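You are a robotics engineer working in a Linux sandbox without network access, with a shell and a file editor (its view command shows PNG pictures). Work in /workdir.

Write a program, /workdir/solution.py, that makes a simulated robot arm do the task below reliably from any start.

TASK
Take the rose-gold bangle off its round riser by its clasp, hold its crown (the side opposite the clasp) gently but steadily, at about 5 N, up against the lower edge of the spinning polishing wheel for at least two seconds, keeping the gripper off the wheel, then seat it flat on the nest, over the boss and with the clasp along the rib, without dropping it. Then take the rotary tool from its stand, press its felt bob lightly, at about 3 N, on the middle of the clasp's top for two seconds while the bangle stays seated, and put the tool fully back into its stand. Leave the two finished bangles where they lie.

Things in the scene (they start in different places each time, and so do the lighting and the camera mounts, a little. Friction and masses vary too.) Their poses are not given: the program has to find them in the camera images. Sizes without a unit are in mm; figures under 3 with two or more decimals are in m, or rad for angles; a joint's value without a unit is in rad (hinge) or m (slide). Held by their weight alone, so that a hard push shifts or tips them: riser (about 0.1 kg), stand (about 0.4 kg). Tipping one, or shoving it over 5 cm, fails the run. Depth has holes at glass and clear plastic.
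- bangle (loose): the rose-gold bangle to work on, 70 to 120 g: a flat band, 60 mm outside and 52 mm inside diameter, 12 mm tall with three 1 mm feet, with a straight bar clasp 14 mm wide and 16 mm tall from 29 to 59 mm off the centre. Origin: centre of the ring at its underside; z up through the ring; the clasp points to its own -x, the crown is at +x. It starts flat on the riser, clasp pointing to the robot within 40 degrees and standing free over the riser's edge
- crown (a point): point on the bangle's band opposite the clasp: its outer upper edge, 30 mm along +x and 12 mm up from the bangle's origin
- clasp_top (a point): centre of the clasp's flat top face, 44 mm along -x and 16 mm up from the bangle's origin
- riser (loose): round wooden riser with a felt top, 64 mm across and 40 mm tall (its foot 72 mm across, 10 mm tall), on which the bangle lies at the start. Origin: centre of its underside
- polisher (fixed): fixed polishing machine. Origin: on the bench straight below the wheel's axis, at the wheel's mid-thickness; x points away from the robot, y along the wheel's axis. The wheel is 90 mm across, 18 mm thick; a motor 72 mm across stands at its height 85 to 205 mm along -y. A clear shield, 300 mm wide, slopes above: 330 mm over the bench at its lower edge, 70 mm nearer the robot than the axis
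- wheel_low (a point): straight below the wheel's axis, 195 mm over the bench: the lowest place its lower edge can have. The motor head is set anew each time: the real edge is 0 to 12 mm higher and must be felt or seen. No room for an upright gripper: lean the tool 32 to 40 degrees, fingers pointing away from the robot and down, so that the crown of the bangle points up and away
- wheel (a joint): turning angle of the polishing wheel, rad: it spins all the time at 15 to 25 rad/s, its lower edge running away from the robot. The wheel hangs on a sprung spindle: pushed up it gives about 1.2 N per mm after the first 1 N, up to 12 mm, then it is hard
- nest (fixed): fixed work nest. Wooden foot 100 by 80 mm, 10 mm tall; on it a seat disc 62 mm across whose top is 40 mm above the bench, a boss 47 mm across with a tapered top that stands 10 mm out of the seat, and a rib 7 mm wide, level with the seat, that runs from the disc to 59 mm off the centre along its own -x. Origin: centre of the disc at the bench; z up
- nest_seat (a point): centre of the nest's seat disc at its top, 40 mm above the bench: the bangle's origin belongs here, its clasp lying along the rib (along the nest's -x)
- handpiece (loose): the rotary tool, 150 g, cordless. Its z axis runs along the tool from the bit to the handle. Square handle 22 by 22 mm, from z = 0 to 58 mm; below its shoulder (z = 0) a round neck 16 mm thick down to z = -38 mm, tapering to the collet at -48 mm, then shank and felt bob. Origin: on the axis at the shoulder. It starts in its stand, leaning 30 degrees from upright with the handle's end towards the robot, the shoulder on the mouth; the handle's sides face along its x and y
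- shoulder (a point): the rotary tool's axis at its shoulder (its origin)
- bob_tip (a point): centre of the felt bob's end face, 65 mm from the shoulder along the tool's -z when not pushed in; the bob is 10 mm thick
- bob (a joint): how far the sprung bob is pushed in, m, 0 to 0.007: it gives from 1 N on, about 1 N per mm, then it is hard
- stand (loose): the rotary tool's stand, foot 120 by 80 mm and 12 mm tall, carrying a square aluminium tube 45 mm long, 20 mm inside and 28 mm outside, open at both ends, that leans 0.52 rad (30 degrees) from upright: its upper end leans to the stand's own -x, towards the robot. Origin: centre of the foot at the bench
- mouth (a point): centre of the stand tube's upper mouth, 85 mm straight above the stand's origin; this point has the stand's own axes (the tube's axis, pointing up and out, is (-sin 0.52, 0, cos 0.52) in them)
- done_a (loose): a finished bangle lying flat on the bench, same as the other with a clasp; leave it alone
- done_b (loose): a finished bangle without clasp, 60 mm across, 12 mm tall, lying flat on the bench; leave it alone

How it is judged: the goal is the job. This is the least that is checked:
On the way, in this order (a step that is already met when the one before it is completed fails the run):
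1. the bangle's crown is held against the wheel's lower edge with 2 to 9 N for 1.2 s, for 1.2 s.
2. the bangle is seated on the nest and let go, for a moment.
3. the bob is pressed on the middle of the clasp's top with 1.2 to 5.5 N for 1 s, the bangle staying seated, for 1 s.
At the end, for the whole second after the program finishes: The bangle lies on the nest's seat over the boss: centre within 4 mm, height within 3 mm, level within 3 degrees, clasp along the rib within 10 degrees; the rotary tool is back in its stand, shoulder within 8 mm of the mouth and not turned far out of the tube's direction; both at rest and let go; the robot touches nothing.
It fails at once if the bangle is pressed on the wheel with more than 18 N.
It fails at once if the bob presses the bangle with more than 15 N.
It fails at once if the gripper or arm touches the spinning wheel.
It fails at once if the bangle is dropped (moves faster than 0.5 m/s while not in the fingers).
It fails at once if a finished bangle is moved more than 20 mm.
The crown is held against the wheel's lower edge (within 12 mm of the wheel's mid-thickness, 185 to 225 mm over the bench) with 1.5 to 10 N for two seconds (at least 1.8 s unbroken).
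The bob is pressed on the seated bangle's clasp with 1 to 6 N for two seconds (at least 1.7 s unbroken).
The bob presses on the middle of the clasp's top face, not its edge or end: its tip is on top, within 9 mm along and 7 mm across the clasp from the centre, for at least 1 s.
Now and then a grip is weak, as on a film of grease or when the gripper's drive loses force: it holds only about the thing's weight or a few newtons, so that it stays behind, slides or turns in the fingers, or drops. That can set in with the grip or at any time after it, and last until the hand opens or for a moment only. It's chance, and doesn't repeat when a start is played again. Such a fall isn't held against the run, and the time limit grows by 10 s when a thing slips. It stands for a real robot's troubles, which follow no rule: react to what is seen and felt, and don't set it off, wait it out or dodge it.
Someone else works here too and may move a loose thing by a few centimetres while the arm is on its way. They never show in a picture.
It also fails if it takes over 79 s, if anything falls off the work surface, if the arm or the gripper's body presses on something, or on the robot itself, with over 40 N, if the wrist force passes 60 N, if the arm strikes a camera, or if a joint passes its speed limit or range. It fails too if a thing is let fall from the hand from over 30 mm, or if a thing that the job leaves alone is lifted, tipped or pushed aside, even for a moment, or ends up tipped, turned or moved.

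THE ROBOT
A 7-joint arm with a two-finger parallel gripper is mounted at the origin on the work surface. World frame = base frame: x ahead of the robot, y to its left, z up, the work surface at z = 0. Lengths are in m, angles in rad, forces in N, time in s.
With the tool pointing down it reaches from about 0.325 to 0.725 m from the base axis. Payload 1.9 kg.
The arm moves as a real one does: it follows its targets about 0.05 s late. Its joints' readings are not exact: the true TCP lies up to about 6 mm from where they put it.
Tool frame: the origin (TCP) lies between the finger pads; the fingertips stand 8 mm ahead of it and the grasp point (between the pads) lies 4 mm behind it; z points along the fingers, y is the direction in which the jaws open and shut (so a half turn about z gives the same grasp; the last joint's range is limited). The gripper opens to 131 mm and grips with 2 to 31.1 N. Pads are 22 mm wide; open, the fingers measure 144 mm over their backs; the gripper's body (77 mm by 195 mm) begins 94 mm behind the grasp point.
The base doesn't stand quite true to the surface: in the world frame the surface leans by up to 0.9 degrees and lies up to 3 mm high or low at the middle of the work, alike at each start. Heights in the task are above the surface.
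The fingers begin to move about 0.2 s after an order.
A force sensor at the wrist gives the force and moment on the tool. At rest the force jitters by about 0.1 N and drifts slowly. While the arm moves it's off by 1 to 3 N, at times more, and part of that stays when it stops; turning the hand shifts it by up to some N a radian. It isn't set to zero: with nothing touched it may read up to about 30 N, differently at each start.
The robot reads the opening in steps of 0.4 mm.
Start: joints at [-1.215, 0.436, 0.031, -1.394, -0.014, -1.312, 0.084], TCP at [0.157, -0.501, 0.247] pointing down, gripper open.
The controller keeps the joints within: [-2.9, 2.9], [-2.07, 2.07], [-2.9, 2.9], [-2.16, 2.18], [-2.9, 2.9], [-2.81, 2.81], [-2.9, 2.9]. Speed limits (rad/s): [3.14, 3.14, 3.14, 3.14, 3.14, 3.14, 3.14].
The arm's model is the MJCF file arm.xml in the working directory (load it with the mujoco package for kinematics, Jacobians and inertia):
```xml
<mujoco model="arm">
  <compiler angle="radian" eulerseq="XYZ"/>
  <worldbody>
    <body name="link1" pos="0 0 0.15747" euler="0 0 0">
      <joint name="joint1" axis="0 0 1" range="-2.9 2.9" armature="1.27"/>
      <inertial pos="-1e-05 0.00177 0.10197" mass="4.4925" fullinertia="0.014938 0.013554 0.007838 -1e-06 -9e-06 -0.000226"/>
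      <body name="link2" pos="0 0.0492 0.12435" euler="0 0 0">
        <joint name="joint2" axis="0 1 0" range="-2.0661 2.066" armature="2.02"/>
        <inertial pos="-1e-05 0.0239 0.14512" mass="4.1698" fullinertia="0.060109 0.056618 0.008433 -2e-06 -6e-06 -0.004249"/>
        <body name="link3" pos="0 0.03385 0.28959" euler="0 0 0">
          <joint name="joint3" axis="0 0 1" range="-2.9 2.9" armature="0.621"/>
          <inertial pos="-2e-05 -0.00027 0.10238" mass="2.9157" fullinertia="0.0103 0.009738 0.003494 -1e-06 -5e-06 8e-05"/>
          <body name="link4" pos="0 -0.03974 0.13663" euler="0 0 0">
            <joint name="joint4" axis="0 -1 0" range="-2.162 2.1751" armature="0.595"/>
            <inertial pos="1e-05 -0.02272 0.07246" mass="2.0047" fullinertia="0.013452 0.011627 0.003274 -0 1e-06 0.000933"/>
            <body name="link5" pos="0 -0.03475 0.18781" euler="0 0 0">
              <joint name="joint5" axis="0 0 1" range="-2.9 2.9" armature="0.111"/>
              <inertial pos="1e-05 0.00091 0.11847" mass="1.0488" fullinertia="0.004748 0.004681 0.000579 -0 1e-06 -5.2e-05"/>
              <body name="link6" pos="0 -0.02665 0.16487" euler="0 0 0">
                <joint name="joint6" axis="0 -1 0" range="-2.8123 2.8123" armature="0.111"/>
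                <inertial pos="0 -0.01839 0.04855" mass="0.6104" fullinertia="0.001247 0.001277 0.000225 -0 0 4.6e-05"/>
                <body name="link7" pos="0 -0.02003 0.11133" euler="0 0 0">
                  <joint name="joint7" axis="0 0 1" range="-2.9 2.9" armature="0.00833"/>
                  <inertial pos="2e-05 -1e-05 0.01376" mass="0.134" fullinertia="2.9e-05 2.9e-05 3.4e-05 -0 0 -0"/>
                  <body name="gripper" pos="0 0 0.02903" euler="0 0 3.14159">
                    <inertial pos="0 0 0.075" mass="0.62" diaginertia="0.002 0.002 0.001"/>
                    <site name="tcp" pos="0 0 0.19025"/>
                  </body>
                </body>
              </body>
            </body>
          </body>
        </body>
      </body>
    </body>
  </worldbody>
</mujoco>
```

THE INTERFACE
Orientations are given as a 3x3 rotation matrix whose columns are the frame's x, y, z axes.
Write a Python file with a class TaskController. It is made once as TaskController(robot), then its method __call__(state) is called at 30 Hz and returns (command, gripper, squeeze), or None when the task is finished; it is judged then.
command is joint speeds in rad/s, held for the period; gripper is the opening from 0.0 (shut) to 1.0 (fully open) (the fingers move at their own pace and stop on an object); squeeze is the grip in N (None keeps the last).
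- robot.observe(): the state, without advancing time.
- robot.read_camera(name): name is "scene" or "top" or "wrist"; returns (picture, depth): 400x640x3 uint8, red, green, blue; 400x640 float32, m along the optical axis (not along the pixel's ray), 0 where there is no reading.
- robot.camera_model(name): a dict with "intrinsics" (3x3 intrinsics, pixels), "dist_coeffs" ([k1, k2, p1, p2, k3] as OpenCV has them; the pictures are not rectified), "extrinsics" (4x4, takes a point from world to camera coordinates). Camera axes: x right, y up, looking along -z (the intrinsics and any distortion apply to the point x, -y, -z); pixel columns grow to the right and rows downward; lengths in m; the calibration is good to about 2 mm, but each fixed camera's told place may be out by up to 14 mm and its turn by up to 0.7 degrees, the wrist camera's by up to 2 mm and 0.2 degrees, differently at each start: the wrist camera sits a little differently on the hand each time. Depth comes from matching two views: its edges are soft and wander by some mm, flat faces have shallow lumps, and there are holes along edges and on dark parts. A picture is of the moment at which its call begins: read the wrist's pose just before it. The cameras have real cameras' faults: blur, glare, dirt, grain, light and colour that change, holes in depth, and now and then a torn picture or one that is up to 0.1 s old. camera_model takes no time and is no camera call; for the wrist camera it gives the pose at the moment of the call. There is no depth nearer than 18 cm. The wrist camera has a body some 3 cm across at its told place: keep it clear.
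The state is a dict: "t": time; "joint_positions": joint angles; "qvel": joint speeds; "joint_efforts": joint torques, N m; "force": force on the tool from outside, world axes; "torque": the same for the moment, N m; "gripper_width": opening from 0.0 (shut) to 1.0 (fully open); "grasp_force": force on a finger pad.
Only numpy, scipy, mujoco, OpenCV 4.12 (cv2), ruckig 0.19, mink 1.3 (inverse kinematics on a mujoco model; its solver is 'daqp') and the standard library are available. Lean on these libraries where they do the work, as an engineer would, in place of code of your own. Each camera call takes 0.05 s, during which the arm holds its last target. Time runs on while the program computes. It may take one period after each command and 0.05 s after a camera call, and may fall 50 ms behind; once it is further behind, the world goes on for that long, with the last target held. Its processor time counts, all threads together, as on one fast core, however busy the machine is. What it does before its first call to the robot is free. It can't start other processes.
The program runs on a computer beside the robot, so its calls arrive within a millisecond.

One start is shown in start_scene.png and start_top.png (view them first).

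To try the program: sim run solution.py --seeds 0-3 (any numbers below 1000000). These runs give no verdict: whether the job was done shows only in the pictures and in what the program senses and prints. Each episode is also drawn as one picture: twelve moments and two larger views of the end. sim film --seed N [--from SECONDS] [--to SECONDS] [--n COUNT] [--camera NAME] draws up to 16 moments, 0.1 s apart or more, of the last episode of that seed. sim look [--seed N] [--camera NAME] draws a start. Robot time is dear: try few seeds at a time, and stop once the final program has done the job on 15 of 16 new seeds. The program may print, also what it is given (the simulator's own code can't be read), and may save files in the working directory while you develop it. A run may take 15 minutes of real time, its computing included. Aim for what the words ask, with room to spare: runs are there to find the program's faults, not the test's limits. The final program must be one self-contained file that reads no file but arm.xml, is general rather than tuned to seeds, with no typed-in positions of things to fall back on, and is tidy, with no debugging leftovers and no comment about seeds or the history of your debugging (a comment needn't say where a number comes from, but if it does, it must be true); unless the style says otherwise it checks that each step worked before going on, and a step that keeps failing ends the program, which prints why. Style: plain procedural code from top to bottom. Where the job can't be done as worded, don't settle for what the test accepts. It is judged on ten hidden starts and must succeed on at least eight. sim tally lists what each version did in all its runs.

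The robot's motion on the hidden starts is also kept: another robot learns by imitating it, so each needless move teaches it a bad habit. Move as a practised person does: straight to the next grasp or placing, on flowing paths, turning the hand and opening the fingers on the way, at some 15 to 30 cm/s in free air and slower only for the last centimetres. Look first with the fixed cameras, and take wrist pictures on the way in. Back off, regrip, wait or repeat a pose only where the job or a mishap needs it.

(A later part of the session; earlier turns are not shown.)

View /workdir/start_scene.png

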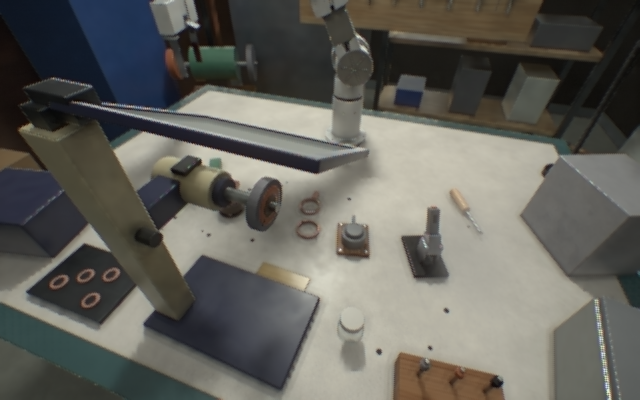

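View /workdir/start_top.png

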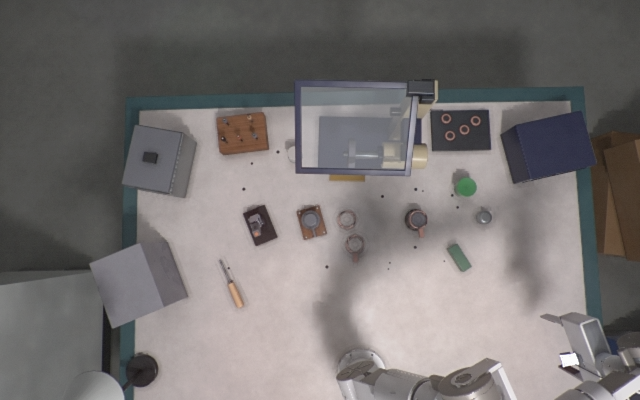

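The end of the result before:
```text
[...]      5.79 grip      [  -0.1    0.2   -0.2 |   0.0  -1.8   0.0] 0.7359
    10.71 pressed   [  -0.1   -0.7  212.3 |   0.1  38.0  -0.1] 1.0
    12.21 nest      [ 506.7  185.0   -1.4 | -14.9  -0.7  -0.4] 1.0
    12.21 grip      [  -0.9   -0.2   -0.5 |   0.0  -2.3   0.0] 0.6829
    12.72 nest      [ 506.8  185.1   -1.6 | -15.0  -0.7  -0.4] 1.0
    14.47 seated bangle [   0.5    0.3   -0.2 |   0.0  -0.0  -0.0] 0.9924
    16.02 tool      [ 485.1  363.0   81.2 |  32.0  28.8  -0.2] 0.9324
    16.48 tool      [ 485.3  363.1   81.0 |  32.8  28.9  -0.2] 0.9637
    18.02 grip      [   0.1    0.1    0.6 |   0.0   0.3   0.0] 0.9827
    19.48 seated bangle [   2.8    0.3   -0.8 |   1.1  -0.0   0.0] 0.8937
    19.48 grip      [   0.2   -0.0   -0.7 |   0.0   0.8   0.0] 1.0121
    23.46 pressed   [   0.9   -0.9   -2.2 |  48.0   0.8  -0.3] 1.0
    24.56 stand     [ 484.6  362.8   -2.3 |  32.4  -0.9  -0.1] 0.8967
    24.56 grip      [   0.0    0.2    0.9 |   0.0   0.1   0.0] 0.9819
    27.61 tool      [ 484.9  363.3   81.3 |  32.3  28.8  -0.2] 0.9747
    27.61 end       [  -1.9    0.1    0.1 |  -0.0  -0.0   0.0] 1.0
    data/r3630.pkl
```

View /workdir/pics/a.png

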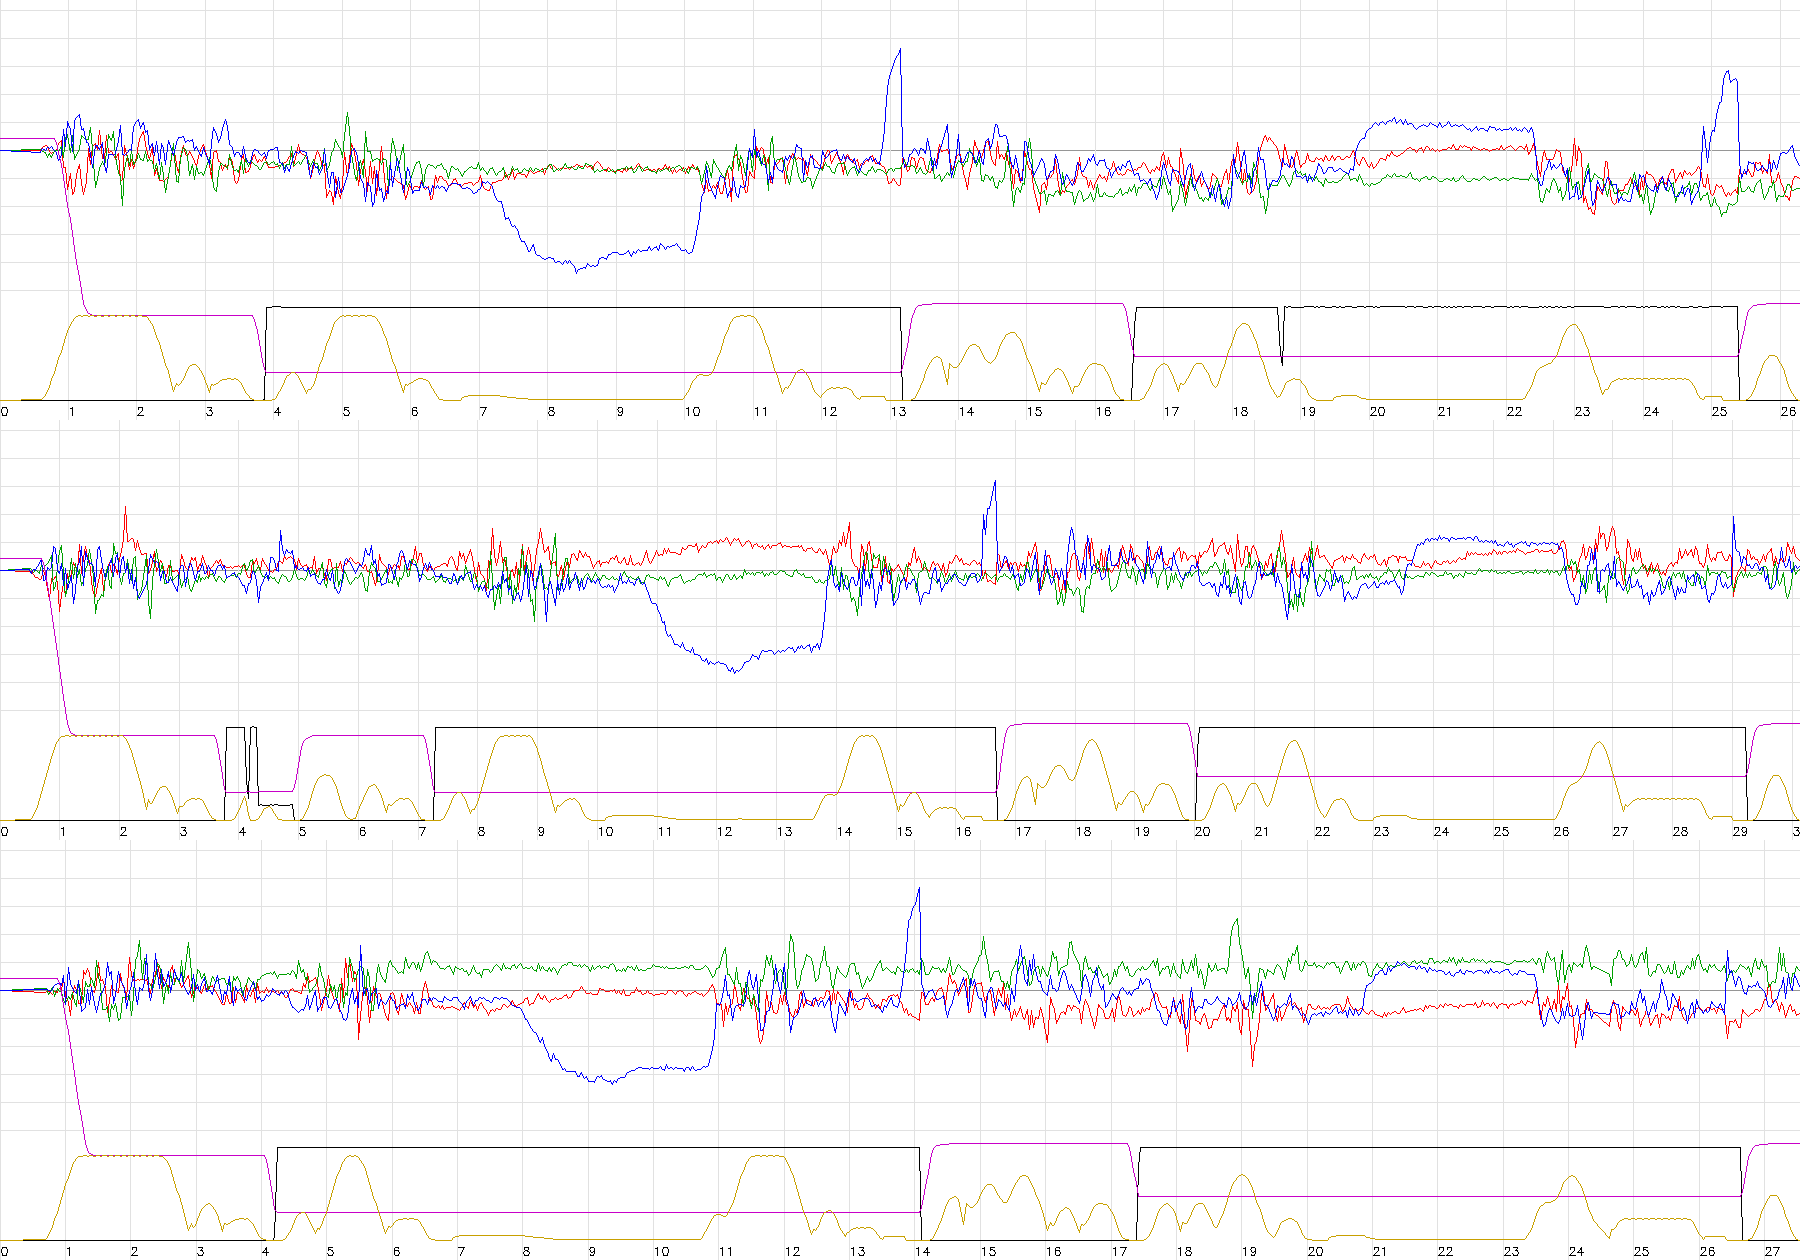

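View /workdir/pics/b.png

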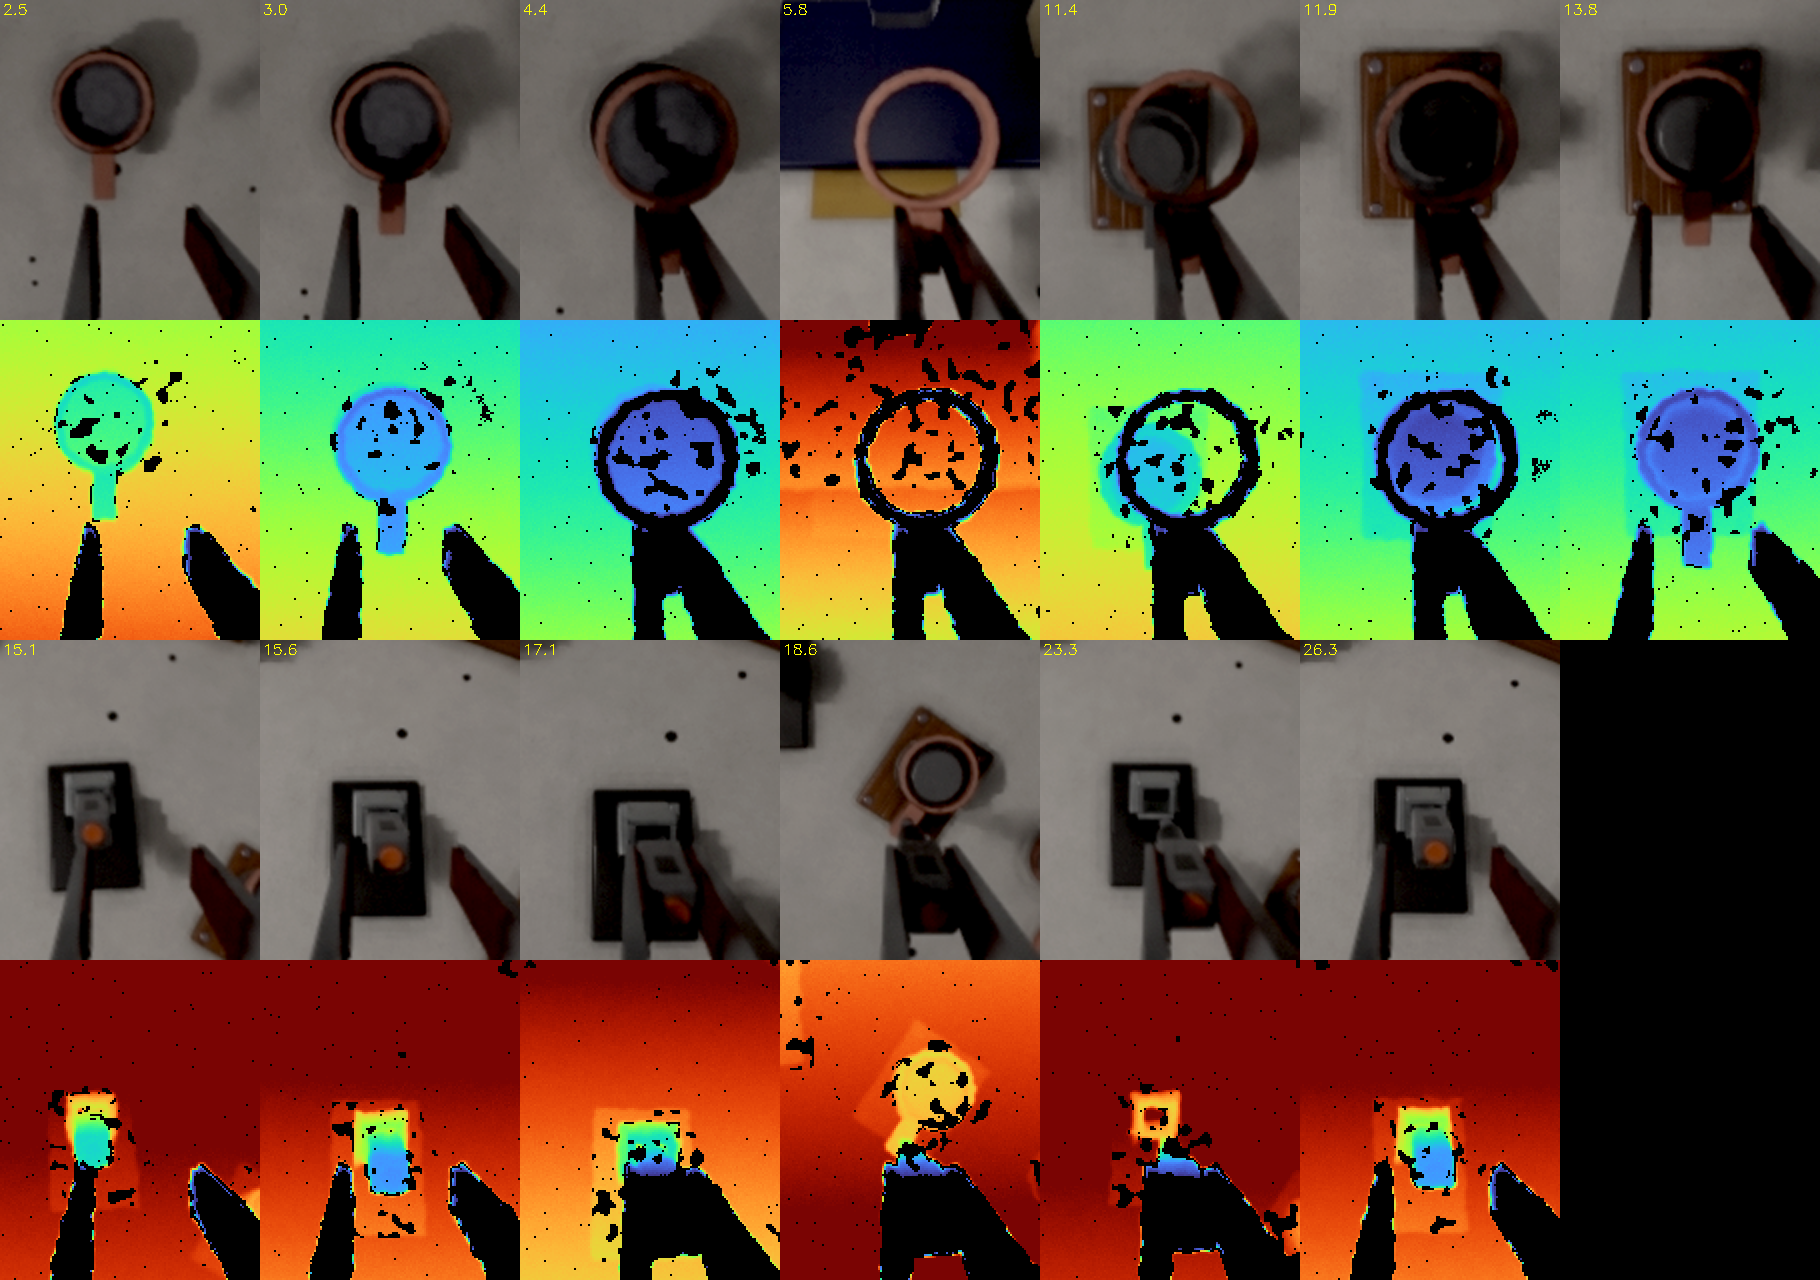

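```bash
cd /workdir; cat > v.py <<'E'
from ih import *
import re
for f in re.findall(r'data/(r\d+)',open('last.txt').read()):
    log,pics,notes=pickle.load(open(f'data/{f}.pkl','rb'));o=[]
    for t,name,m,im,d,hand in pics[2:]:
        v=make_view(NS(rays={},camera_skew=0),name,m,im,d,hand);c=coordinates(v.bench)
        o.append([apply(v.bench,[hand[0,3],hand[1,3],0])[2]*1000,*np.degrees(c[4:])])
    print(f);print(np.array(o).T)
E
python v.py; grep -E ' grip ' last.txt | awk '{print}' | cut -c1-90 | sort -k1,1n | awk '$1>16'
```

```text
r1592
[[ 0.2  0.   0.  -2.5 -3.5 -3.5 -3.5 -3.8 -3.9 -4.1 -3.6 -3.8 -3.9]
 [-0.6 -0.6 -0.6 -0.6 -0.7 -0.7 -0.7 -0.7 -0.7 -0.7 -0.7 -0.6 -0.7]
 [-0.2 -0.2 -0.2 -0.5 -0.3 -0.3 -0.3 -0.6 -0.6 -0.6 -0.3 -0.5 -0.6]]
r3630
[[ 3.   2.6  2.5 -0.4 -0.9 -0.9 -0.8 -1.6 -1.8 -2.  -0.6 -1.5 -1.8]
 [-0.6 -0.6 -0.6 -0.8 -0.8 -0.8 -0.8 -0.8 -0.7 -0.8 -0.8 -0.7 -0.7]
 [-0.1 -0.1 -0.1 -0.5 -0.3 -0.2 -0.2 -0.6 -0.6 -0.7 -0.3 -0.6 -0.7]]
r1942
[[ 1.5  1.3  1.3 -2.3 -1.5 -1.4 -1.5 -3.5 -3.9 -4.  -1.8 -3.6 -3.9]
 [-0.7 -0.7 -0.7 -0.8 -0.8 -0.8 -0.8 -0.7 -0.7 -0.8 -0.8 -0.7 -0.7]
 [-0.3 -0.2 -0.2 -0.7 -0.4 -0.4 -0.4 -0.7 -0.8 -0.8 -0.4 -0.7 -0.8]]
r141
[[ 1.7  1.4  1.4 -2.1 -1.8 -1.6 -1.6 -3.1 -3.2 -3.4 -1.6 -3.  -3.2]
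 [-0.6 -0.6 -0.7 -0.7 -0.8 -0.8 -0.8 -0.6 -0.6 -0.7 -0.7 -0.6 -0.7]
 [-0.3 -0.3 -0.3 -0.6 -0.4 -0.4 -0.4 -0.6 -0.7 -0.7 -0.5 -0.6 -0.7]]
r3616
[[ 0.3  0.3  0.3 -1.7 -2.4 -2.3 -2.3 -3.3 -3.6 -3.8 -2.5 -3.4 -3.7]
 [-0.5 -0.5 -0.5 -0.5 -0.6 -0.6 -0.7 -0.6 -0.6 -0.6 -0.6 -0.5 -0.6]
 [-0.3 -0.3 -0.3 -0.6 -0.4 -0.4 -0.4 -0.6 -0.6 -0.6 -0.3 -0.6 -0.6]]
r2331
[[-0.5 -0.6 -0.5 -4.5 -4.5 -4.1 -4.1 -5.8 -5.9 -6.  -4.4 -5.8 -5.9]
 [-0.6 -0.6 -0.6 -0.6 -0.7 -0.7 -0.7 -0.7 -0.7 -0.7 -0.8 -0.7 -0.7]
 [-0.1 -0.1 -0.1 -0.5 -0.2 -0.2 -0.2 -0.6 -0.6 -0.6 -0.3 -0.5 -0.6]]
r5427
[[ 0.2  0.  -0.1 -3.7 -2.6 -2.6 -2.6 -4.9 -5.3 -5.6 -3.  -5.2 -5.4]
 [-0.5 -0.5 -0.5 -0.8 -0.7 -0.7 -0.7 -0.6 -0.6 -0.6 -0.7 -0.6 -0.6]
 [-0.4 -0.4 -0.3 -0.7 -0.5 -0.5 -0.5 -0.7 -0.8 -0.7 -0.5 -0.8 -0.8]]
r2839
[[ 2.3  2.2  2.1  2.1  2.1 -1.2 -0.8 -0.7 -0.7 -2.1 -2.3 -2.5 -0.9 -2.  -2.3]
 [-0.6 -0.6 -0.6 -0.6 -0.6 -0.7 -0.7 -0.8 -0.8 -0.7 -0.7 -0.8 -0.8 -0.7 -0.7]
 [-0.1 -0.1 -0.1 -0.1 -0.1 -0.5 -0.3 -0.2 -0.2 -0.5 -0.5 -0.6 -0.3 -0.5 -0.5]]
    17.14 grip      [   0.7   -1.7   -1.2 |   0.0  -0.5   0.0] 0.9551
    17.43 grip      [   0.2    0.2    1.1 |   0.0   0.3   0.0] 1.0186
    17.73 grip      [   0.3    0.3    0.2 |   0.0   0.3   0.0] 0.9799
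    17.82 grip      [   0.6   -0.1    0.4 |   0.0   1.1   0.0] 1.0152
    17.99 grip      [   0.2   -0.6    1.0 |   0.0   0.9   0.0] 0.9707
    18.02 grip      [   0.1    0.1    0.6 |   0.0   0.3   0.0] 0.9827
    18.02 grip      [   0.4    0.5    0.5 |   0.0   0.5   0.0] 0.9842
    18.59 grip      [  -0.5    0.1   -0.7 |   0.0   2.6   0.0] 0.8232
    19.04 grip      [   0.5   -0.5    1.8 |   0.0   0.4   0.0] 1.0693
    19.14 grip      [   1.1   -0.1    1.2 |   0.0   0.9   0.0] 1.0179
    19.41 grip      [   0.1   -0.1    0.5 |   0.0   0.2   0.0] 1.0065
    19.41 grip      [   0.3    0.0    0.8 |   0.0   0.1   0.0] 1.0022
    19.48 grip      [   0.2   -0.0   -0.7 |   0.0   0.8   0.0] 1.0121
    19.48 grip      [   0.7    0.7    0.0 |   0.0   0.8   0.0] 1.0364
    20.62 grip      [   0.0    0.2   -0.9 |   0.0   1.5   0.0] 0.9531
    22.10 grip      [  -0.2    0.2    0.5 |   0.0   0.9   0.0] 0.9773
    23.34 grip      [   0.6   -0.9   -2.6 |   0.0  -3.0   0.0] 0.8906
    24.23 grip      [   0.3   -0.5    1.4 |   0.0   0.5   0.0] 1.0711
    24.23 grip      [   0.7    0.1   -0.6 |   0.0   0.7   0.0] 1.0145
    24.39 grip      [  -0.4   -0.3   -1.3 |   0.0   0.5   0.0] 0.6105
    24.46 grip      [   0.4    0.6    0.3 |   0.0   0.6   0.0] 1.0192
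    24.56 grip      [   0.0    0.2    0.9 |   0.0   0.1   0.0] 0.9819
    24.62 grip      [   0.2   -0.2    0.5 |   0.0   0.2   0.0] 1.0121
    27.12 grip      [  -0.0    0.3   -0.5 |   0.0   0.4   0.0] 0.9289
```

```bash
cd /workdir; cp solution.py v2.py; python - <<'E'
s=open('solution.py').read()
def rep(a,b):
    global s
    assert s.count(a)==1,(s.count(a),a)
    s=s.replace(a,b)
def sect(a,b,new):
    global s
    i=s.index(a);j=s.index(b,i);s=s[:i]+new+s[j:]
rep("from scipy.spatial import cKDTree\n","")
rep("LOW_CLASP_GRIP = shift(-45, 0, 10)           # fingertips clear of what it lies on\n","")
rep("HANDLE_GRIP = shift(z=24)\n","HANDLE_GRIP = shift(z=24)\nON_ITS_SIDE = frame((0, 0, 11 * MM), lean=np.pi / 2)    # tool lying on the bench, bob to +x\n")
rep("STAND = make_shape(STAND_PARTS)\n","FALLEN_TOOL = make_shape(placed(TOOL_PARTS, ON_ITS_SIDE))\nSTAND = make_shape(STAND_PARTS)\n")
rep("TRIES = 5","TRIES = 6")
rep('''    return np.linalg.norm(a[:3, 3] - b[:3, 3])
''','''    return np.linalg.norm(a[:3, 3] - b[:3, 3])


def levelled(pose):
    return frame(pose[:3, 3], coordinates(pose)[3])


def at_height(pose, z):
    return shift(z=(z - pose[2, 3]) / MM) @ pose


def bearing(pose):
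    """The direction in which a pose lies from the robot."""
    return np.arctan2(pose[1, 3], pose[0, 3])
''')
sect("def wrapped(angle)","def move(",'''def solve_towards(job, configuration, hand):
    """One period's worth of inverse kinematics, drawing joints 3 and 5 gently towards zero."""
    job.reach.set_target(mink.SE3.from_matrix(hand @ FLIP))
    job.posture.set_target(configuration.q * [1, 1, 0, 1, 0, 1, 1])
    for _ in range(2):
        speeds = mink.solve_ik(configuration, [job.reach, job.posture], PERIOD / 2, "daqp", limits=job.limits)
        configuration.integrate_inplace(speeds, PERIOD / 2)
    return np.linalg.norm(job.reach.compute_error(configuration) * [1, 1, 1, 0.2, 0.2, 0.2])


def way_to(job, hand):
    """The change of coordinates from the present goal to a pose, within the last joint's turn."""
    goal = coordinates(hand)
    goal[3] = bearing(hand) + (goal[3] - bearing(hand) + np.pi) % (2 * np.pi) - np.pi
    return goal - job.goal


def within_reach(job, hand):
    job.trial.update(job.commanded.q)
    change = way_to(job, hand)
    for share in np.minimum(np.linspace(0, 1.2, 60), 1):
        step = job.goal + share * change
        error = solve_towards(job, job.trial, frame(step[:3], *step[3:]))
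    return error < MM


def clear_of_polisher(job, hand):
    """Whether the gripper's body, the camera and the wrist stay off the wheel, motor and shield."""
    outline = np.vstack([make_corners((-40, 40), (-100, 100), (98, 175)), make_corners((57, 91), (5, 39), (154, 188)),
                         make_corners((-45, 45), (-45, 45), (240, 330))])
    x, y, z = apply(inv(job.polisher) @ hand, outline).T / MM
    return not np.any((x > -85) & (z > 305) & (y < 170) | (x > -60) & (z > 175) & (y < 110))


''')
rep('''    goal = coordinates(hand)
    goal[3] = bearing(hand) + wrapped(goal[3] - bearing(hand))
    change = goal - job.goal
    length''','''    change = way_to(job, hand)
    length''')
rep("    job.goal = goal\n","    job.goal = job.goal + change\n")
rep('''def placed(parts''','''def make_corners(x, y, z):
    return np.array(np.meshgrid(x, y, z)).reshape(3, -1).T * MM


def placed(parts''')
rep('''    signs = 2 * np.array(list(np.ndindex(2, 2, 2))) - 1
''','''    signs = make_corners((-1, 1), (-1, 1), (-1, 1)) / MM
''')
sect("    job.reach.set_target(mink.SE3.from_matrix(frame(target","    yield (job.commanded.q","    error = solve_towards(job, job.commanded, frame(target[:3], *target[3:]))\n")
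rep('''job.squeeze

    push =''','''job.squeeze

    if error > 15 * MM:
        raise JobFailed("the arm cannot reach where the hand has to go")
    push =''')
sect("def at_height(pose, z):\n    return shift(z=(z - pose[2, 3]) / MM) @ pose\n\n\ndef cross","def press(",'''def cross(job, hand, until=0.0):
    """Travel to a pose on an arc that gains its height first."""
    if job.goal[2] < hand[2, 3] - 5 * MM:
        move(job, at_height(goal_pose(job), hand[2, 3]), FAST)
        yield from wait(job, 0.15)
        yield from follow(job, 0.65)
    yield from go(job, hand, FAST, until)


''')
rep('''    yield from wait(job, 0.1)
    readings = []''','''    readings = []''')
rep("job.held, job.held_width = inv(hand_pose(job, job.state)) @ pose, width","job.held, job.held_width, job.has_slipped = inv(hand_pose(job, job.state)) @ pose, width, False")
sect("    def is_small(change)","    if shape is BANGLE and not job.camera_skew",'''    def is_small(change):
        return abs(change[3]) < most_turn and np.hypot(change[0], change[2]) < 5

    change = fit_grip(score, job.held)
    note("grip", slipped(np.eye(4), change), score(slipped(job.held, change)))
    if job.has_slipped or not is_small(change) or score(slipped(job.held, change)) < 0.55:
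        change = fit_grip(score, job.held, [(x, 0, z, turn) for x in (-4, 0, 4) for z in slides for turn in turns])
        note("GRIP", slipped(np.eye(4), change), score(slipped(job.held, change)))
    if score(slipped(job.held, change)) < 0.3:
        return False
    if job.has_slipped or not is_small(change):
        job.held, job.has_slipped = slipped(job.held, change * [1, 0, 1, 1]), True
        return not is_small(change)
''')
rep('''    rings = rose_rings(top, 52 * MM, WORK_CENTRE, 0.45, 6)
    raised = [ring for ring in rings if 0.025 < height_at(top, ring) < 0.06 and distance(ring, job.nest) > 0.08]
''','''    rings = [(inv(top.bench) @ ring, height_at(top, ring)) for ring in rose_rings(top, 52 * MM, WORK_CENTRE, 0.45, 6)]
    raised = [ring for ring, height in rings if 0.025 < height < 0.06 and distance(ring, job.nest) > 0.08]
''')
rep('''    job.bangle, job.on_riser = inv(top.bench) @ raised[0], True
    job.first_scene, job.first_top = scene, top
''','''    job.bangle, job.riser, job.on_riser = raised[0], raised[0] @ inv(ON_SEAT), True
    job.finished = [at_height(ring, 0) for ring, height in rings if height < 0.015][:2]
    job.first_views = scene, top
    for ring in job.finished: note("finished", ring, 0)
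''')
sect("def sight(job","# ---------------------------------------------------------------- the job\n",'''def sight(job, name, find):
    """Take wrist pictures until `find` gives a well-fitting pose. Returns it and the picture.

    A picture taken on the move counts only if the bench lies in it as it did in the one before.
    """
    for _ in range(3):
        view = take_view(job, "wrist")
        pose, fit = find(view)
        note(name, pose, fit)
        below = at_height(view.hand, 0)
        drift = coordinates(inv(job.bench @ levelled(below)) @ view.bench @ levelled(below))
        stale = any(job.legs) and (abs(drift[2]) > 5 * MM or np.hypot(*drift[4:]) > np.radians(1.3))
        if fit > GOOD_FIT and not stale:
            job.bench = view.bench
            return pose, view
        note("RETAKE", pose, stale)
        yield from follow(job)
        yield from wait(job, 0.15)
    raise Mishap(f"the {name} was not seen where it should be")


def close_in(job, name, find, pose, hand_for):
    """Bring the hand to `hand_for(pose)`, just short of a loose thing, until it is seen to stay there."""
    for _ in range(4):
        aimed = pose
        yield from go(job, hand_for(aimed), NEARBY, 0.2)
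        pose, _ = yield from sight(job, name, lambda view: find(job, view, aimed))
        if distance(hand_for(aimed), hand_for(pose)) < 4 * MM:
            return pose
    raise Mishap(f"the {name} does not stay in one place")


def look_over(job, height):
    """Raise the empty hand and return a wrist picture of the bench round where it was."""
    if job.goal[2] < 0.1:
        yield from go(job, goal_pose(job) @ shift(z=70), NEARBY, 0.3)
    angle = bearing(goal_pose(job))
    yield from cross(job, frame(yaw=angle) @ frame((0.46, 0, height), lean=0.2))
    yield from wait(job, 0.2)
    return take_view(job, "wrist")


# ---------------------------------------------------------------- the bangle

def find_bangle(job, view, guess):
    """The pose and fit of the bangle lying near the guess, on the riser or off it."""
    if job.on_riser:
        riser, _ = locate(view, LOADED_RISER, guess)
        pose, fit = refine(view, BANGLE, riser @ ON_SEAT, support=(RISER, riser))
        if fit > 0.9:
            job.riser = riser
            return pose, fit
    ring = rose_rings(view, (inv(view.bench) @ guess)[2, 3] + 12 * MM, guess[:2, 3], 0.04, 1)[0]
    return max((refine(view, BANGLE, start, (0, 1, 2, 4, 5)) for start in (ring, guess)), key=lambda found: found[1])


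def clasp_grip(job):
    """Where the hand takes the clasp: upright if there is room, and with the fingertips off the bench."""
    if job.on_riser:
        return CLASP_GRIP
    for lean in np.radians([0, 20, 35, 50]):
        grip = frame(np.array([-45, 0, 2 + 8 * np.cos(lean) + 11 * np.sin(lean)]) * MM, lean=lean)
        hand = levelled(job.bangle) @ grip
        if clear_of_polisher(job, hand) and clear_of_polisher(job, hand @ shift(z=70)) and within_reach(job, hand):
            return grip
    raise JobFailed("the bangle lies where its clasp cannot be reached")


def pick_bangle(job):
    grip = clasp_grip(job)
    guess, job.bangle = job.bangle, None

    def hand_for(pose, back=30):
        clasp = levelled(pose @ shift(x=-45)) @ shift(x=45)
        return clasp @ grip @ shift(z=back)

    job.opening = 42 * MM
    yield from go(job, hand_for(guess, 70), FAST, 0.25)
    pose, _ = yield from sight(job, "bangle", lambda view: find_bangle(job, view, guess))
    job.bangle = yield from close_in(job, "bangle", find_bangle, pose, hand_for)
    yield from go(job, hand_for(job.bangle, 0), CAREFUL, 0.2)
    yield from grasp(job, job.bangle, 14 * MM)
    job.taken_from = goal_pose(job)
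    yield from draw_out(job, job.taken_from @ shift(z=30 if job.goal[2] > 0.035 else 68), 0.25)
    if check_grip(job, take_view(job, "wrist"), BANGLE):
        raise Mishap("the bangle turned in the fingers")
    job.bangle, job.taken_from, job.on_riser = None, None, False
    if abs(droop(job)) > np.radians(15 if job.polished else 6):
        raise Mishap("the bangle is held at a slant")


def droop(job):
    """How far the held bangle's crown hangs below the level of an upright hand."""
    return np.arctan2(-job.held[2, 0], job.held[0, 0])


def polish_crown(job):
    def crown_at(x, z):
        return carry(job, job.polisher @ frame((x * MM, 0, z * MM), lean=WHEEL_LEAN) @ inv(CROWN))

    def find_polisher(view):
        return locate(view, POLISHER_BASE, job.polisher, 0.03, [0])

    yield from cross(job, crown_at(-25, 177), 0.2) if job.goal[2] < 0.06 else go(job, crown_at(-25, 177), FAST, 0.2)
    job.polisher, view = yield from sight(job, "polisher", find_polisher)
    if check_grip(job, view, BANGLE):
        raise Mishap("the bangle turned in the fingers")
    job.at_wheel = True
    yield from go(job, crown_at(0, 191), CAREFUL)
    yield from wait(job, 0.1)
    yield from press(job, job.polisher[:3, 2], 5.0, 27 * MM, 8 * MM)
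    note("pressed", inv(job.polisher) @ hand_pose(job, job.state) @ job.held @ CROWN, 1)
    job.polished = True


def leave_wheel(job):
    if job.at_wheel:
        job.at_wheel = False
        yield from go(job, frame(job.polisher[:3, :3] @ [-10 * MM, 0, -22 * MM]) @ goal_pose(job), NEARBY, 0.35)


def seat_bangle(job):
    def over_seat(z):
        return carry(job, job.nest @ ON_SEAT @ shift(z=z))

    yield from go(job, over_seat(48), FAST, 0.2)
    job.nest, view = yield from sight(job, "nest", lambda view: locate(view, NEST, job.nest, 0.03, [0]))
    if check_grip(job, view, BANGLE) and not (abs(droop(job)) < np.radians(20) and within_reach(job, over_seat(0))):
        raise Mishap("the bangle turned in the fingers")
    yield from go(job, over_seat(20), NEARBY, 0.2)
    job.nest, _ = yield from sight(job, "nest", lambda view: refine(view, NEST, job.nest))
    yield from go(job, over_seat(2.5), 0.04)
    yield from touch_down(job, -job.nest[:3, 2], 6 * MM)
    yield from let_go(job, 48 * MM)
    job.bangle = job.nest @ ON_SEAT
    yield from go(job, shift(z=45) @ goal_pose(job), NEARBY, 0.25)
    offset, _ = yield from sight(job, "seated bangle", lambda view: find_seated(job, view))
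    job.bangle = job.nest @ ON_SEAT @ offset
    x, y, z, yaw = coordinates(offset)[:4]
    if np.hypot(x, y) > 3.5 * MM or abs(z) > 2.5 * MM or abs(yaw) > np.radians(8):
        raise Mishap("the bangle does not lie flat on the seat")


def find_seated(job, view):
    """The bangle's offset from the nest's seat, and its fit."""
    nest, _ = refine(view, NEST, job.nest, support=(BANGLE, job.bangle))
    pose, fit = refine(view, BANGLE, nest @ inv(job.nest) @ job.bangle, support=(NEST, nest))
    return inv(nest @ ON_SEAT) @ pose, fit


def work_on_bangle(job):
    yield from pick_bangle(job)
    if not job.polished:
        yield from polish_crown(job)
        yield from leave_wheel(job)
    yield from seat_bangle(job)


def free_spot(job):
    """A clear place on the bench, near the hand and well within reach, facing away from the robot."""
    cell, half = 5 * MM, 200
    low, tall = np.ones((2, 2 * half, 2 * half), np.uint8)
    for view, least in zip(job.first_views, (7 * MM, 15 * MM)):
        points = apply(inv(view.bench), points_in(view, np.s_[::2, ::2]))
        points = points[abs(points[:, :2]).max(axis=1) < (half - 1) * cell]
        for free, height in ((low, least), (tall, 0.085)):
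            free[tuple((points[points[:, 2] > height, :2] / cell + half).astype(int).T)] = 0
    for thing in job.finished + [job.riser]:
        cv2.circle(low, (thing[1::-1, 3] / cell + half).astype(int), round(0.04 / cell), 0, -1)
    low, tall = (cv2.distanceTransform(free, cv2.DIST_L2, 5) * cell for free in (low, tall))
    x, y = (np.indices(low.shape) - half) * cell
    merit = np.minimum(np.minimum(low, tall - 0.06), 0.065) - 0.04 * np.hypot(x - job.goal[0], y - job.goal[1])
    merit[(abs(np.hypot(x, y) - 0.48) > 0.05) | (abs(y) > x)] = -np.inf
    best = np.unravel_index(merit.argmax(), merit.shape)
    note("spot", frame((x[best], y[best], 0)), low[best])
    return frame((x[best], y[best], 0), np.arctan2(y[best], x[best]))


def lay_down(job):
    """Lay a drooping bangle on a clear spot: crown down first, then let it pivot flat in a light grip."""
    spot = free_spot(job)
    yield from cross(job, spot @ shift(x=-10, z=125))
    yield from wait(job, 0.15)
    view = take_view(job, "wrist")
    check_grip(job, view, BANGLE)
    toe = view.bench @ spot @ shift(x=40)
    pads = apply(inv(job.held), [0, 0, 5 * MM]) - [30 * MM, 0, 0]
    tilt = max(droop(job), 0.0)

    def hand_for(angle, above):
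        x, _, z = apply(frame(lean=-angle), pads) / MM
        return toe @ shift(x=x, z=max(z - 5 + above, 10))

    yield from go(job, hand_for(tilt, 8), NEARBY, 0.1)
    yield from go(job, hand_for(tilt, 0), 0.03)
    job.squeeze = LIGHT_SQUEEZE
    for angle in np.linspace(tilt, 0, 2 + int(tilt / 0.3))[1:]:
        yield from go(job, hand_for(angle, -2.5), CAREFUL, 0.25)
    yield from follow(job)
    job.bangle = toe @ shift(x=-30)


def look_for_bangle(job):
    """Find the fallen bangle: the best-fitting rose ring that is not one of the finished ones."""
    view = yield from look_over(job, 0.14)
    rings = [ring for level in (12, 28, 52) for ring in rose_rings(view, level * MM, job.goal[:2] * 1.15, 0.25, 4)
             if min(distance(at_height(ring, 0), done) for done in job.finished) > 0.03]
    pose, fit = max((refine(view, BANGLE, ring, (0, 1, 2, 4, 5)) for ring in rings),
                    key=lambda found: found[1] * rose_share(view, found[0]), default=(None, 0))
    note("FALLEN", pose, fit)
    if fit < GOOD_FIT:
        raise Mishap("the fallen bangle was not found")
    job.bangle, job.on_riser = pose, distance(pose, job.riser @ ON_SEAT) < 0.02


def recover_bangle(job):
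    """Put the bangle down if it is still held, and look for it if it has fallen."""
    yield from brake(job)
    yield from leave_wheel(job)
    if job.held is not None and job.taken_from is not None:
        job.squeeze = LIGHT_SQUEEZE
        yield from go(job, shift(z=1) @ job.taken_from, CAREFUL)
    elif job.held is not None:
        yield from lay_down(job)
    job.taken_from = None
    yield from let_go(job, 42 * MM)
    if job.bangle is None:
        yield from look_for_bangle(job)
    elif job.goal[2] < job.bangle[2, 3] + 0.04:
        yield from go(job, goal_pose(job) @ shift(z=45), NEARBY, 0.3)


# ---------------------------------------------------------------- the rotary tool

def find_tool(job, view, guess):
    """The pose and fit of the tool in its stand; notes where the stand is."""
    resting = MOUTH @ shift(x=-2)           # the neck lies against the tube's lower wall
    stand, _ = locate(view, LOADED_STAND, guess @ inv(MOUTH))
    stand, fit = refine(view, STAND, stand, support=(TOOL, stand @ resting), blurs=(1.2, 1.2))
    tool, tool_fit = refine(view, TOOL, stand @ resting, (0, 1, 2), (STAND, stand), (2, 1.2, 1.2, 1.2))
    if fit > GOOD_FIT:
        job.stand = stand
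    return tool, min(fit, tool_fit)


def shoulder_at(job, z):
    """The hand pose that holds the tool on the tube's axis, z mm out of the stand."""
    return carry(job, job.stand @ MOUTH @ shift(z=z))


def pick_tool(job):
    job.opening = 48 * MM
    yield from cross(job, job.stand @ MOUTH @ shift(z=105), 0.25)
    tool, _ = yield from sight(job, "tool", lambda view: find_tool(job, view, job.stand @ MOUTH))
    tool = yield from close_in(job, "tool", find_tool, tool, lambda pose: pose @ HANDLE_GRIP @ shift(z=52))
    yield from go(job, tool @ HANDLE_GRIP, 0.12, 0.2)
    yield from grasp(job, tool, 22 * MM)
    job.taken_from = goal_pose(job)
    yield from draw_out(job, shoulder_at(job, 45), 0.3)
    if check_grip(job, take_view(job, "wrist"), TOOL):
        raise Mishap("the tool slid in the fingers")
    job.taken_from = None
    yield from go(job, shoulder_at(job, 85), NEARBY, 0.25)


def buff_clasp(job):
    spot = frame((job.bangle @ CLASP_TOP)[:3, 3], job.goal[3])

    def bob_at(z):
        return carry(job, spot @ shift(z=z) @ inv(BOB_TIP))

    yield from go(job, bob_at(32), FAST, 0.2)
    if check_grip(job, take_view(job, "wrist"), TOOL):
        raise Mishap("the tool slid in the fingers")
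    yield from go(job, bob_at(7), CAREFUL)
    offset, view = yield from sight(job, "seated bangle", lambda view: find_seated(job, view))
    if distance(offset, np.eye(4)) > 7 * MM:
        raise JobFailed("the bangle no longer lies on the seat")
    if check_grip(job, view, TOOL):
        raise Mishap("the tool slid in the fingers")
    yield from press(job, -job.bangle[:3, 2], 3.0, 16 * MM, 6 * MM)
    note("pressed", inv(job.bangle @ CLASP_TOP) @ hand_pose(job, job.state) @ job.held @ BOB_TIP, 1)
    job.buffed = True


def find_stand(job, view, guess):
    return locate(view, STAND, guess)


def return_tool(job):
    yield from cross(job, shoulder_at(job, 100), 0.25)
    stand, view = yield from sight(job, "stand", lambda view: find_stand(job, view, job.stand))
    if check_grip(job, view, TOOL):
        yield from go(job, shoulder_at(job, 100), NEARBY)
        check_grip(job, take_view(job, "wrist"), TOOL)
    job.stand = yield from close_in(job, "stand", find_stand, stand, lambda pose: carry(job, pose @ MOUTH @ shift(z=76)))
    yield from go(job, shoulder_at(job, 3), 0.09)
    yield from touch_down(job, -(job.stand @ MOUTH)[:3, 2], 9 * MM)
    yield from let_go(job, 48 * MM)
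    yield from go(job, goal_pose(job) @ shift(z=60), NEARBY)


def tool_is_home(job):
    tool, _ = yield from sight(job, "tool", lambda view: find_tool(job, view, job.stand @ MOUTH))
    note("end", inv(job.stand @ MOUTH) @ tool, 1)
    return distance(tool, job.stand @ MOUTH) < 5 * MM


def work_with_tool(job):
    if job.buffed and (yield from tool_is_home(job)):
        return
    yield from pick_tool(job)
    if not job.buffed:
        yield from buff_clasp(job)
    yield from return_tool(job)
    if not (yield from tool_is_home(job)):
        raise Mishap("the tool is not fully in its stand")


def find_fallen_tool(job, view, guess):
    pose, _ = locate(view, FALLEN_TOOL, guess, 0.02, (-10, 0, 10))
    return refine(view, FALLEN_TOOL, pose, (0, 1, 2, 4, 5))


def raise_fallen_tool(job, view):
    """Take the fallen tool by the handle's end and let it swing bob down in a light grip as it rises."""
    def hand_for(pose, back=30):
        return levelled(pose @ shift(x=-44)) @ shift(z=10 + back)

    guess = search(view, FALLEN_TOOL, job.goal[:2] * 1.1, 0.17, np.radians(range(-180, 180, 10)))
    pose, fit = find_fallen_tool(job, view, guess)
    note("FALLEN", pose, fit)
    if fit < GOOD_FIT:
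        raise Mishap("the fallen tool was not found")
    if not within_reach(job, hand_for(pose, 0)):
        raise JobFailed("the tool lies where it cannot be reached")
    yield from go(job, at_height(hand_for(pose), 0.11), FAST, 0.3)
    pose = yield from close_in(job, "fallen tool", find_fallen_tool, pose, hand_for)
    yield from go(job, hand_for(pose, 0), CAREFUL, 0.2)
    yield from grasp(job, pose @ ON_ITS_SIDE, 22 * MM)
    start, job.squeeze = goal_pose(job), 2.0
    yield from wait(job, 0.2)
    for angle in np.radians([25, 50, 72]):
        yield from go(job, start @ shift(x=109 * (1 - np.cos(angle)), z=109 * np.sin(angle)), CAREFUL, 0.25)
    yield from follow(job)
    job.squeeze = SQUEEZE
    job.held, job.has_slipped = slipped(job.held, (0, 0, 0, -58)), True
    yield from wait(job, 0.3)
    yield from go(job, at_height(goal_pose(job), 0.19), NEARBY)
    check_grip(job, take_view(job, "wrist"), TOOL)
    if not within_reach(job, shoulder_at(job, 0)):
        raise JobFailed("the fallen tool cannot be brought in line with its stand")


def recover_tool(job):
    """Get the tool back into its stand and the hand off it, from wherever the tool is."""
    yield from brake(job)
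    if job.held is not None and job.taken_from is not None:
        yield from go(job, job.taken_from, CAREFUL)
        yield from let_go(job, 48 * MM)
    job.taken_from = None
    if job.held is None:
        yield from let_go(job, 48 * MM)
        if distance(goal_pose(job), job.stand @ MOUTH) < 0.09:
            yield from go(job, job.stand @ MOUTH @ shift(z=95), NEARBY)
            view = take_view(job, "wrist")
        else:
            view = yield from look_over(job, 0.18)
        if find_tool(job, view, job.stand @ MOUTH)[1] > GOOD_FIT:
            return
        yield from raise_fallen_tool(job, view)
    elif distance(goal_pose(job), shoulder_at(job, 40)) < 0.045:
        yield from go(job, shoulder_at(job, 85), CAREFUL, 0.2)
    else:
        check_grip(job, take_view(job, "wrist"), TOOL)
    yield from return_tool(job)


''')
rep("yield from cross(job, crown_at(-25, 177), 0.2) if job.goal[2] < 0.06 else go(job, crown_at(-25, 177), FAST, 0.2)","yield from go(job, crown_at(-25, 177), FAST, 0.2)")
rep("SQUEEZE = 31.0\n","SQUEEZE, LIGHT_SQUEEZE = 31.0, 4.0\n")
rep("def height_at(",'''def rose_share(view, pose):
    """The share of the bangle's outline at a pose that is rose in the picture."""
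    low, high = window_round(view, BANGLE, pose, 1)
    window = np.s_[low[1]:high[1], low[0]:high[0]]
    shown = draw(view, BANGLE, pose, view.rays[window]) > 0
    return np.mean(redness(view.picture)[window][shown] > 0.12) if shown.any() else 0.0


def height_at(''')
rep("measured=mink.Configuration(model), commanded=mink.Configuration(model),","measured=mink.Configuration(model), commanded=mink.Configuration(model), trial=mink.Configuration(model),")
rep("rays={}, camera_skew=0.0,","rays={}, camera_skew=0.0, bench=None,")
rep('''        below = at_height(view.hand, 0)
        drift = coordinates(inv(job.bench @ levelled(below)) @ view.bench @ levelled(below))
''','''        below = levelled(at_height(view.hand, 0))
        drift = coordinates(inv((view.bench if job.bench is None else job.bench) @ below) @ view.bench @ below)
''')
open('solution.py','w').write(s)
E
cat > fault.py <<'E'

# ---- development fault injection, chosen by a file-free rule on the first force reading
_F=SimpleNamespace(t0=None,done=False,n=0,was=False)
_tick=tick
def tick(job):
    g=_tick(job);c,o,s=next(g);t=job.state['t']
    held=job.held is not None
    if held and not _F.done and _F.t0 is None and abs(job.held_width-FAULT[0])<1e-6:_F.t0=t
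    if _F.t0 is not None and not _F.done and t>_F.t0+FAULT[1]:
        if not _F.was:print('%.2f FAULT'%t,FAULT);_F.was=True
        if FAULT[2]=='drop': o=(FAULT[0]+.006)/FULL_OPENING if t<_F.t0+FAULT[1]+FAULT[3] else o
        else: s=2. if t<_F.t0+FAULT[1]+FAULT[3] else s
        if job.opening>0 or t>_F.t0+FAULT[1]+FAULT[3]:_F.done=True
    yield c,o,s
    next(g,None)
E
f(){ (echo "FAULT=$2"; cat fault.py) > f_.py; sh r.sh $1 f_.py; }
f 13 "(.014,1.0,'weak',99)"; f 14 "(.014,4.5,'weak',99)"; f 15 "(.014,1.1,'drop',.3)"; f 16 "(.022,1.4,'drop',.3)"
```

```text
seed 13: ran (48.28 s, 0.8 s of it while the program computed)
  peaks : {'wrist_N': 23.71, 'joint_speed': 0.4}
     0.00 finished  [ 442.5  -17.0    0.0 |  52.0  -0.0   0.0] 0.0
     0.00 finished  [ 516.0   22.0    0.0 |  24.0  -0.0   0.0] 0.0
    5.22 FAULT (0.014, 1.0, 'weak', 99)
    5.26 SAG True 2.0
     5.92 GRIP      [  -6.3   -0.4    9.8 | 180.0 -81.2 180.0] 0.5166
    5.9 s, work on the bangle: the bangle turned in the fingers
     6.17 spot      [ 305.0  305.0    0.0 |   0.0  -0.0   0.0] 0.0599
     8.31 GRIP      [  -0.9   -0.5    0.5 |   0.0   0.2   0.0] 0.4978
    9.66 SAG False 2.0
    11.5 s, work on the bangle: the hand bumped into something
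    11.62 spot      [ 305.0  305.0    0.0 |   0.0  -0.0   0.0] 0.0599
    12.72 GRIP      [  -5.6   -0.3    1.2 |   0.0  12.5   0.0] 0.6068
    15.7 s, work on the bangle: the hand bumped into something
    15.84 spot      [ 305.0  305.0    0.0 |   0.0  -0.0   0.0] 0.0599
    16.94 GRIP      [  -1.6   -0.2    4.1 |   0.0   2.9   0.0] 0.6587
    19.3 s, work on the bangle: it slipped out of the fingers
    21.43 FALLEN    [ 307.3  302.3   -1.1 |  51.7  -1.0   0.1] 1.0
    30.60 pressed   [   0.2   -0.6  201.6 |   0.1  38.0  -0.2] 1.0
    34.37 seated bangle [   0.3    0.4   -0.5 |  -0.3  -0.0   0.0] 0.9887
    39.55 seated bangle [   0.3    0.2   -0.2 |  -0.6  -0.0   0.0] 0.9222
    42.80 pressed   [   0.5   -1.2   -1.6 |  23.6   0.8   0.0] 1.0
    46.87 end       [  -2.1   -0.5   -0.8 |   0.0  -0.0   0.0] 1.0
    data/r1744.pkl
1 run
seed 14: ran (29.12 s, 0.47 s of it while the program computed)
  peaks : {'wrist_N': 30.33, 'joint_speed': 0.34}
     0.00 finished  [ 496.5   59.5    0.0 | -104.0  -0.0   0.0] 0.0
     0.00 finished  [ 400.5   -8.0    0.0 | -40.0  -0.0   0.0] 0.0
    8.60 FAULT (0.014, 4.5, 'weak', 99)
    8.63 SAG True 2.0
    9.1 s, work on the bangle: the contact force would not stay at 5 N
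     9.47 spot      [ 385.0  245.0    0.0 |   0.0  -0.0   0.0] 0.0649
    11.40 GRIP      [  -9.4    0.5    9.4 | 180.0 -69.1 180.0] 0.3995
    12.88 SAG False 2.0
    18.8 s, work on the bangle: the hand bumped into something
    21.0 s, work on the bangle: the hand bumped into something
    23.2 s, work on the bangle: the hand bumped into something
    25.4 s, work on the bangle: the hand bumped into something
    27.7 s, work on the bangle: the hand bumped into something
    Stopped: work on the bangle failed 6 times, last because the hand bumped into something
    data/r4483.pkl
1 run
seed 15: ran (42.05 s, 0.73 s of it while the program computed)
  peaks : {'wrist_N': 7.93, 'joint_speed': 0.43}
     0.00 finished  [ 528.0   22.0    0.0 | 144.0  -0.0   0.0] 0.0
     0.00 finished  [ 423.0   -2.0    0.0 | -28.0  -0.0   0.0] 0.0
    5.18 FAULT (0.014, 1.1, 'drop', 0.3)
    5.42 SAG True 0.0
    5.8 s, work on the bangle: it slipped out of the fingers
    5.78 SAG False 0.0
     7.78 FALLEN    [ 601.4  -27.7   -2.2 |  22.3  -1.4   0.0] 1.0
    10.9 s, work on the bangle: the bangle is held at a slant
    11.15 spot      [ 390.0  205.0    0.0 |   0.0  -0.0   0.0] 0.0649
    24.40 pressed   [   0.2   -0.5  206.9 |   0.1  38.0  -0.2] 1.0
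    27.90 seated bangle [   0.4    0.1    0.1 |   0.3  -0.0   0.0] 0.9954
    33.22 seated bangle [   1.4   -0.1   -0.4 |   1.5  -0.0   0.0] 0.9099
    36.53 pressed   [   0.5   -1.1   -2.4 |  28.9   0.9  -0.3] 1.0
    40.63 end       [  -1.7    0.1   -0.1 |   0.0  -0.0   0.0] 1.0
    data/r1589.pkl
1 run
seed 16: ran (28.33 s, 1.27 s of it while the program computed)
  peaks : {'wrist_N': 7.23, 'joint_speed': 0.42}
     0.00 finished  [ 511.5   -5.0    0.0 | -56.0  -0.0   0.0] 0.0
     0.00 finished  [ 403.5    1.0    0.0 |  20.0  -0.0   0.0] 0.0
    10.47 pressed   [   0.1   -0.6  208.9 |   0.1  38.0  -0.1] 1.0
    14.24 seated bangle [   0.3    0.5    0.2 |  -0.3  -0.0   0.0] 0.9914
    18.38 FAULT (0.022, 1.4, 'drop', 0.3)
    18.61 SAG True 0.0
    18.68 GRIP      [  -4.1   -2.1  -38.9 |   0.0  -0.2   0.0] 0.655
    18.7 s, work with the tool: the tool slid in the fingers
    19.01 GRIP      [ -15.4   13.0    9.9 |   0.0 -32.1   0.0] 0.0562
    19.2 s, work with the tool: it slipped out of the fingers
    19.17 SAG False 0.0
    20.80 FALLEN    [ 378.1   89.8   -0.9 | -141.1 -10.2  -0.1] 0.6829
    20.8 s, work with the tool: the fallen tool was not found
    21.60 FALLEN    [ 374.6   86.2   -1.4 | -142.0 -11.4  -0.1] 0.7258
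    21.6 s, work with the tool: the fallen tool was not found
    22.41 FALLEN    [ 376.4   87.7   -0.9 | -142.0 -12.3   0.1] 0.7301
    22.4 s, work with the tool: the fallen tool was not found
    23.22 FALLEN    [ 380.8  220.3  -20.7 | 107.2   3.2   0.8] 0.9527
    25.80 fallen tool [ 383.4  208.0  -20.5 | 109.2   3.7   0.6] 0.9626
    26.08 fallen tool [ 386.9  196.7  -20.5 | 110.1   3.8   0.7] 0.9526
    26.37 fallen tool [ 389.1  183.6  -20.4 | 102.9   3.7   0.6] 0.938
    26.82 fallen tool [ 389.1  169.5  -20.4 |  92.7   3.9   0.7] 0.9383
    26.8 s, work with the tool: the fallen tool does not stay in one place
    Stopped: work with the tool failed 6 times, last because the fallen tool does not stay in one place
    data/r3979.pkl
1 run
```

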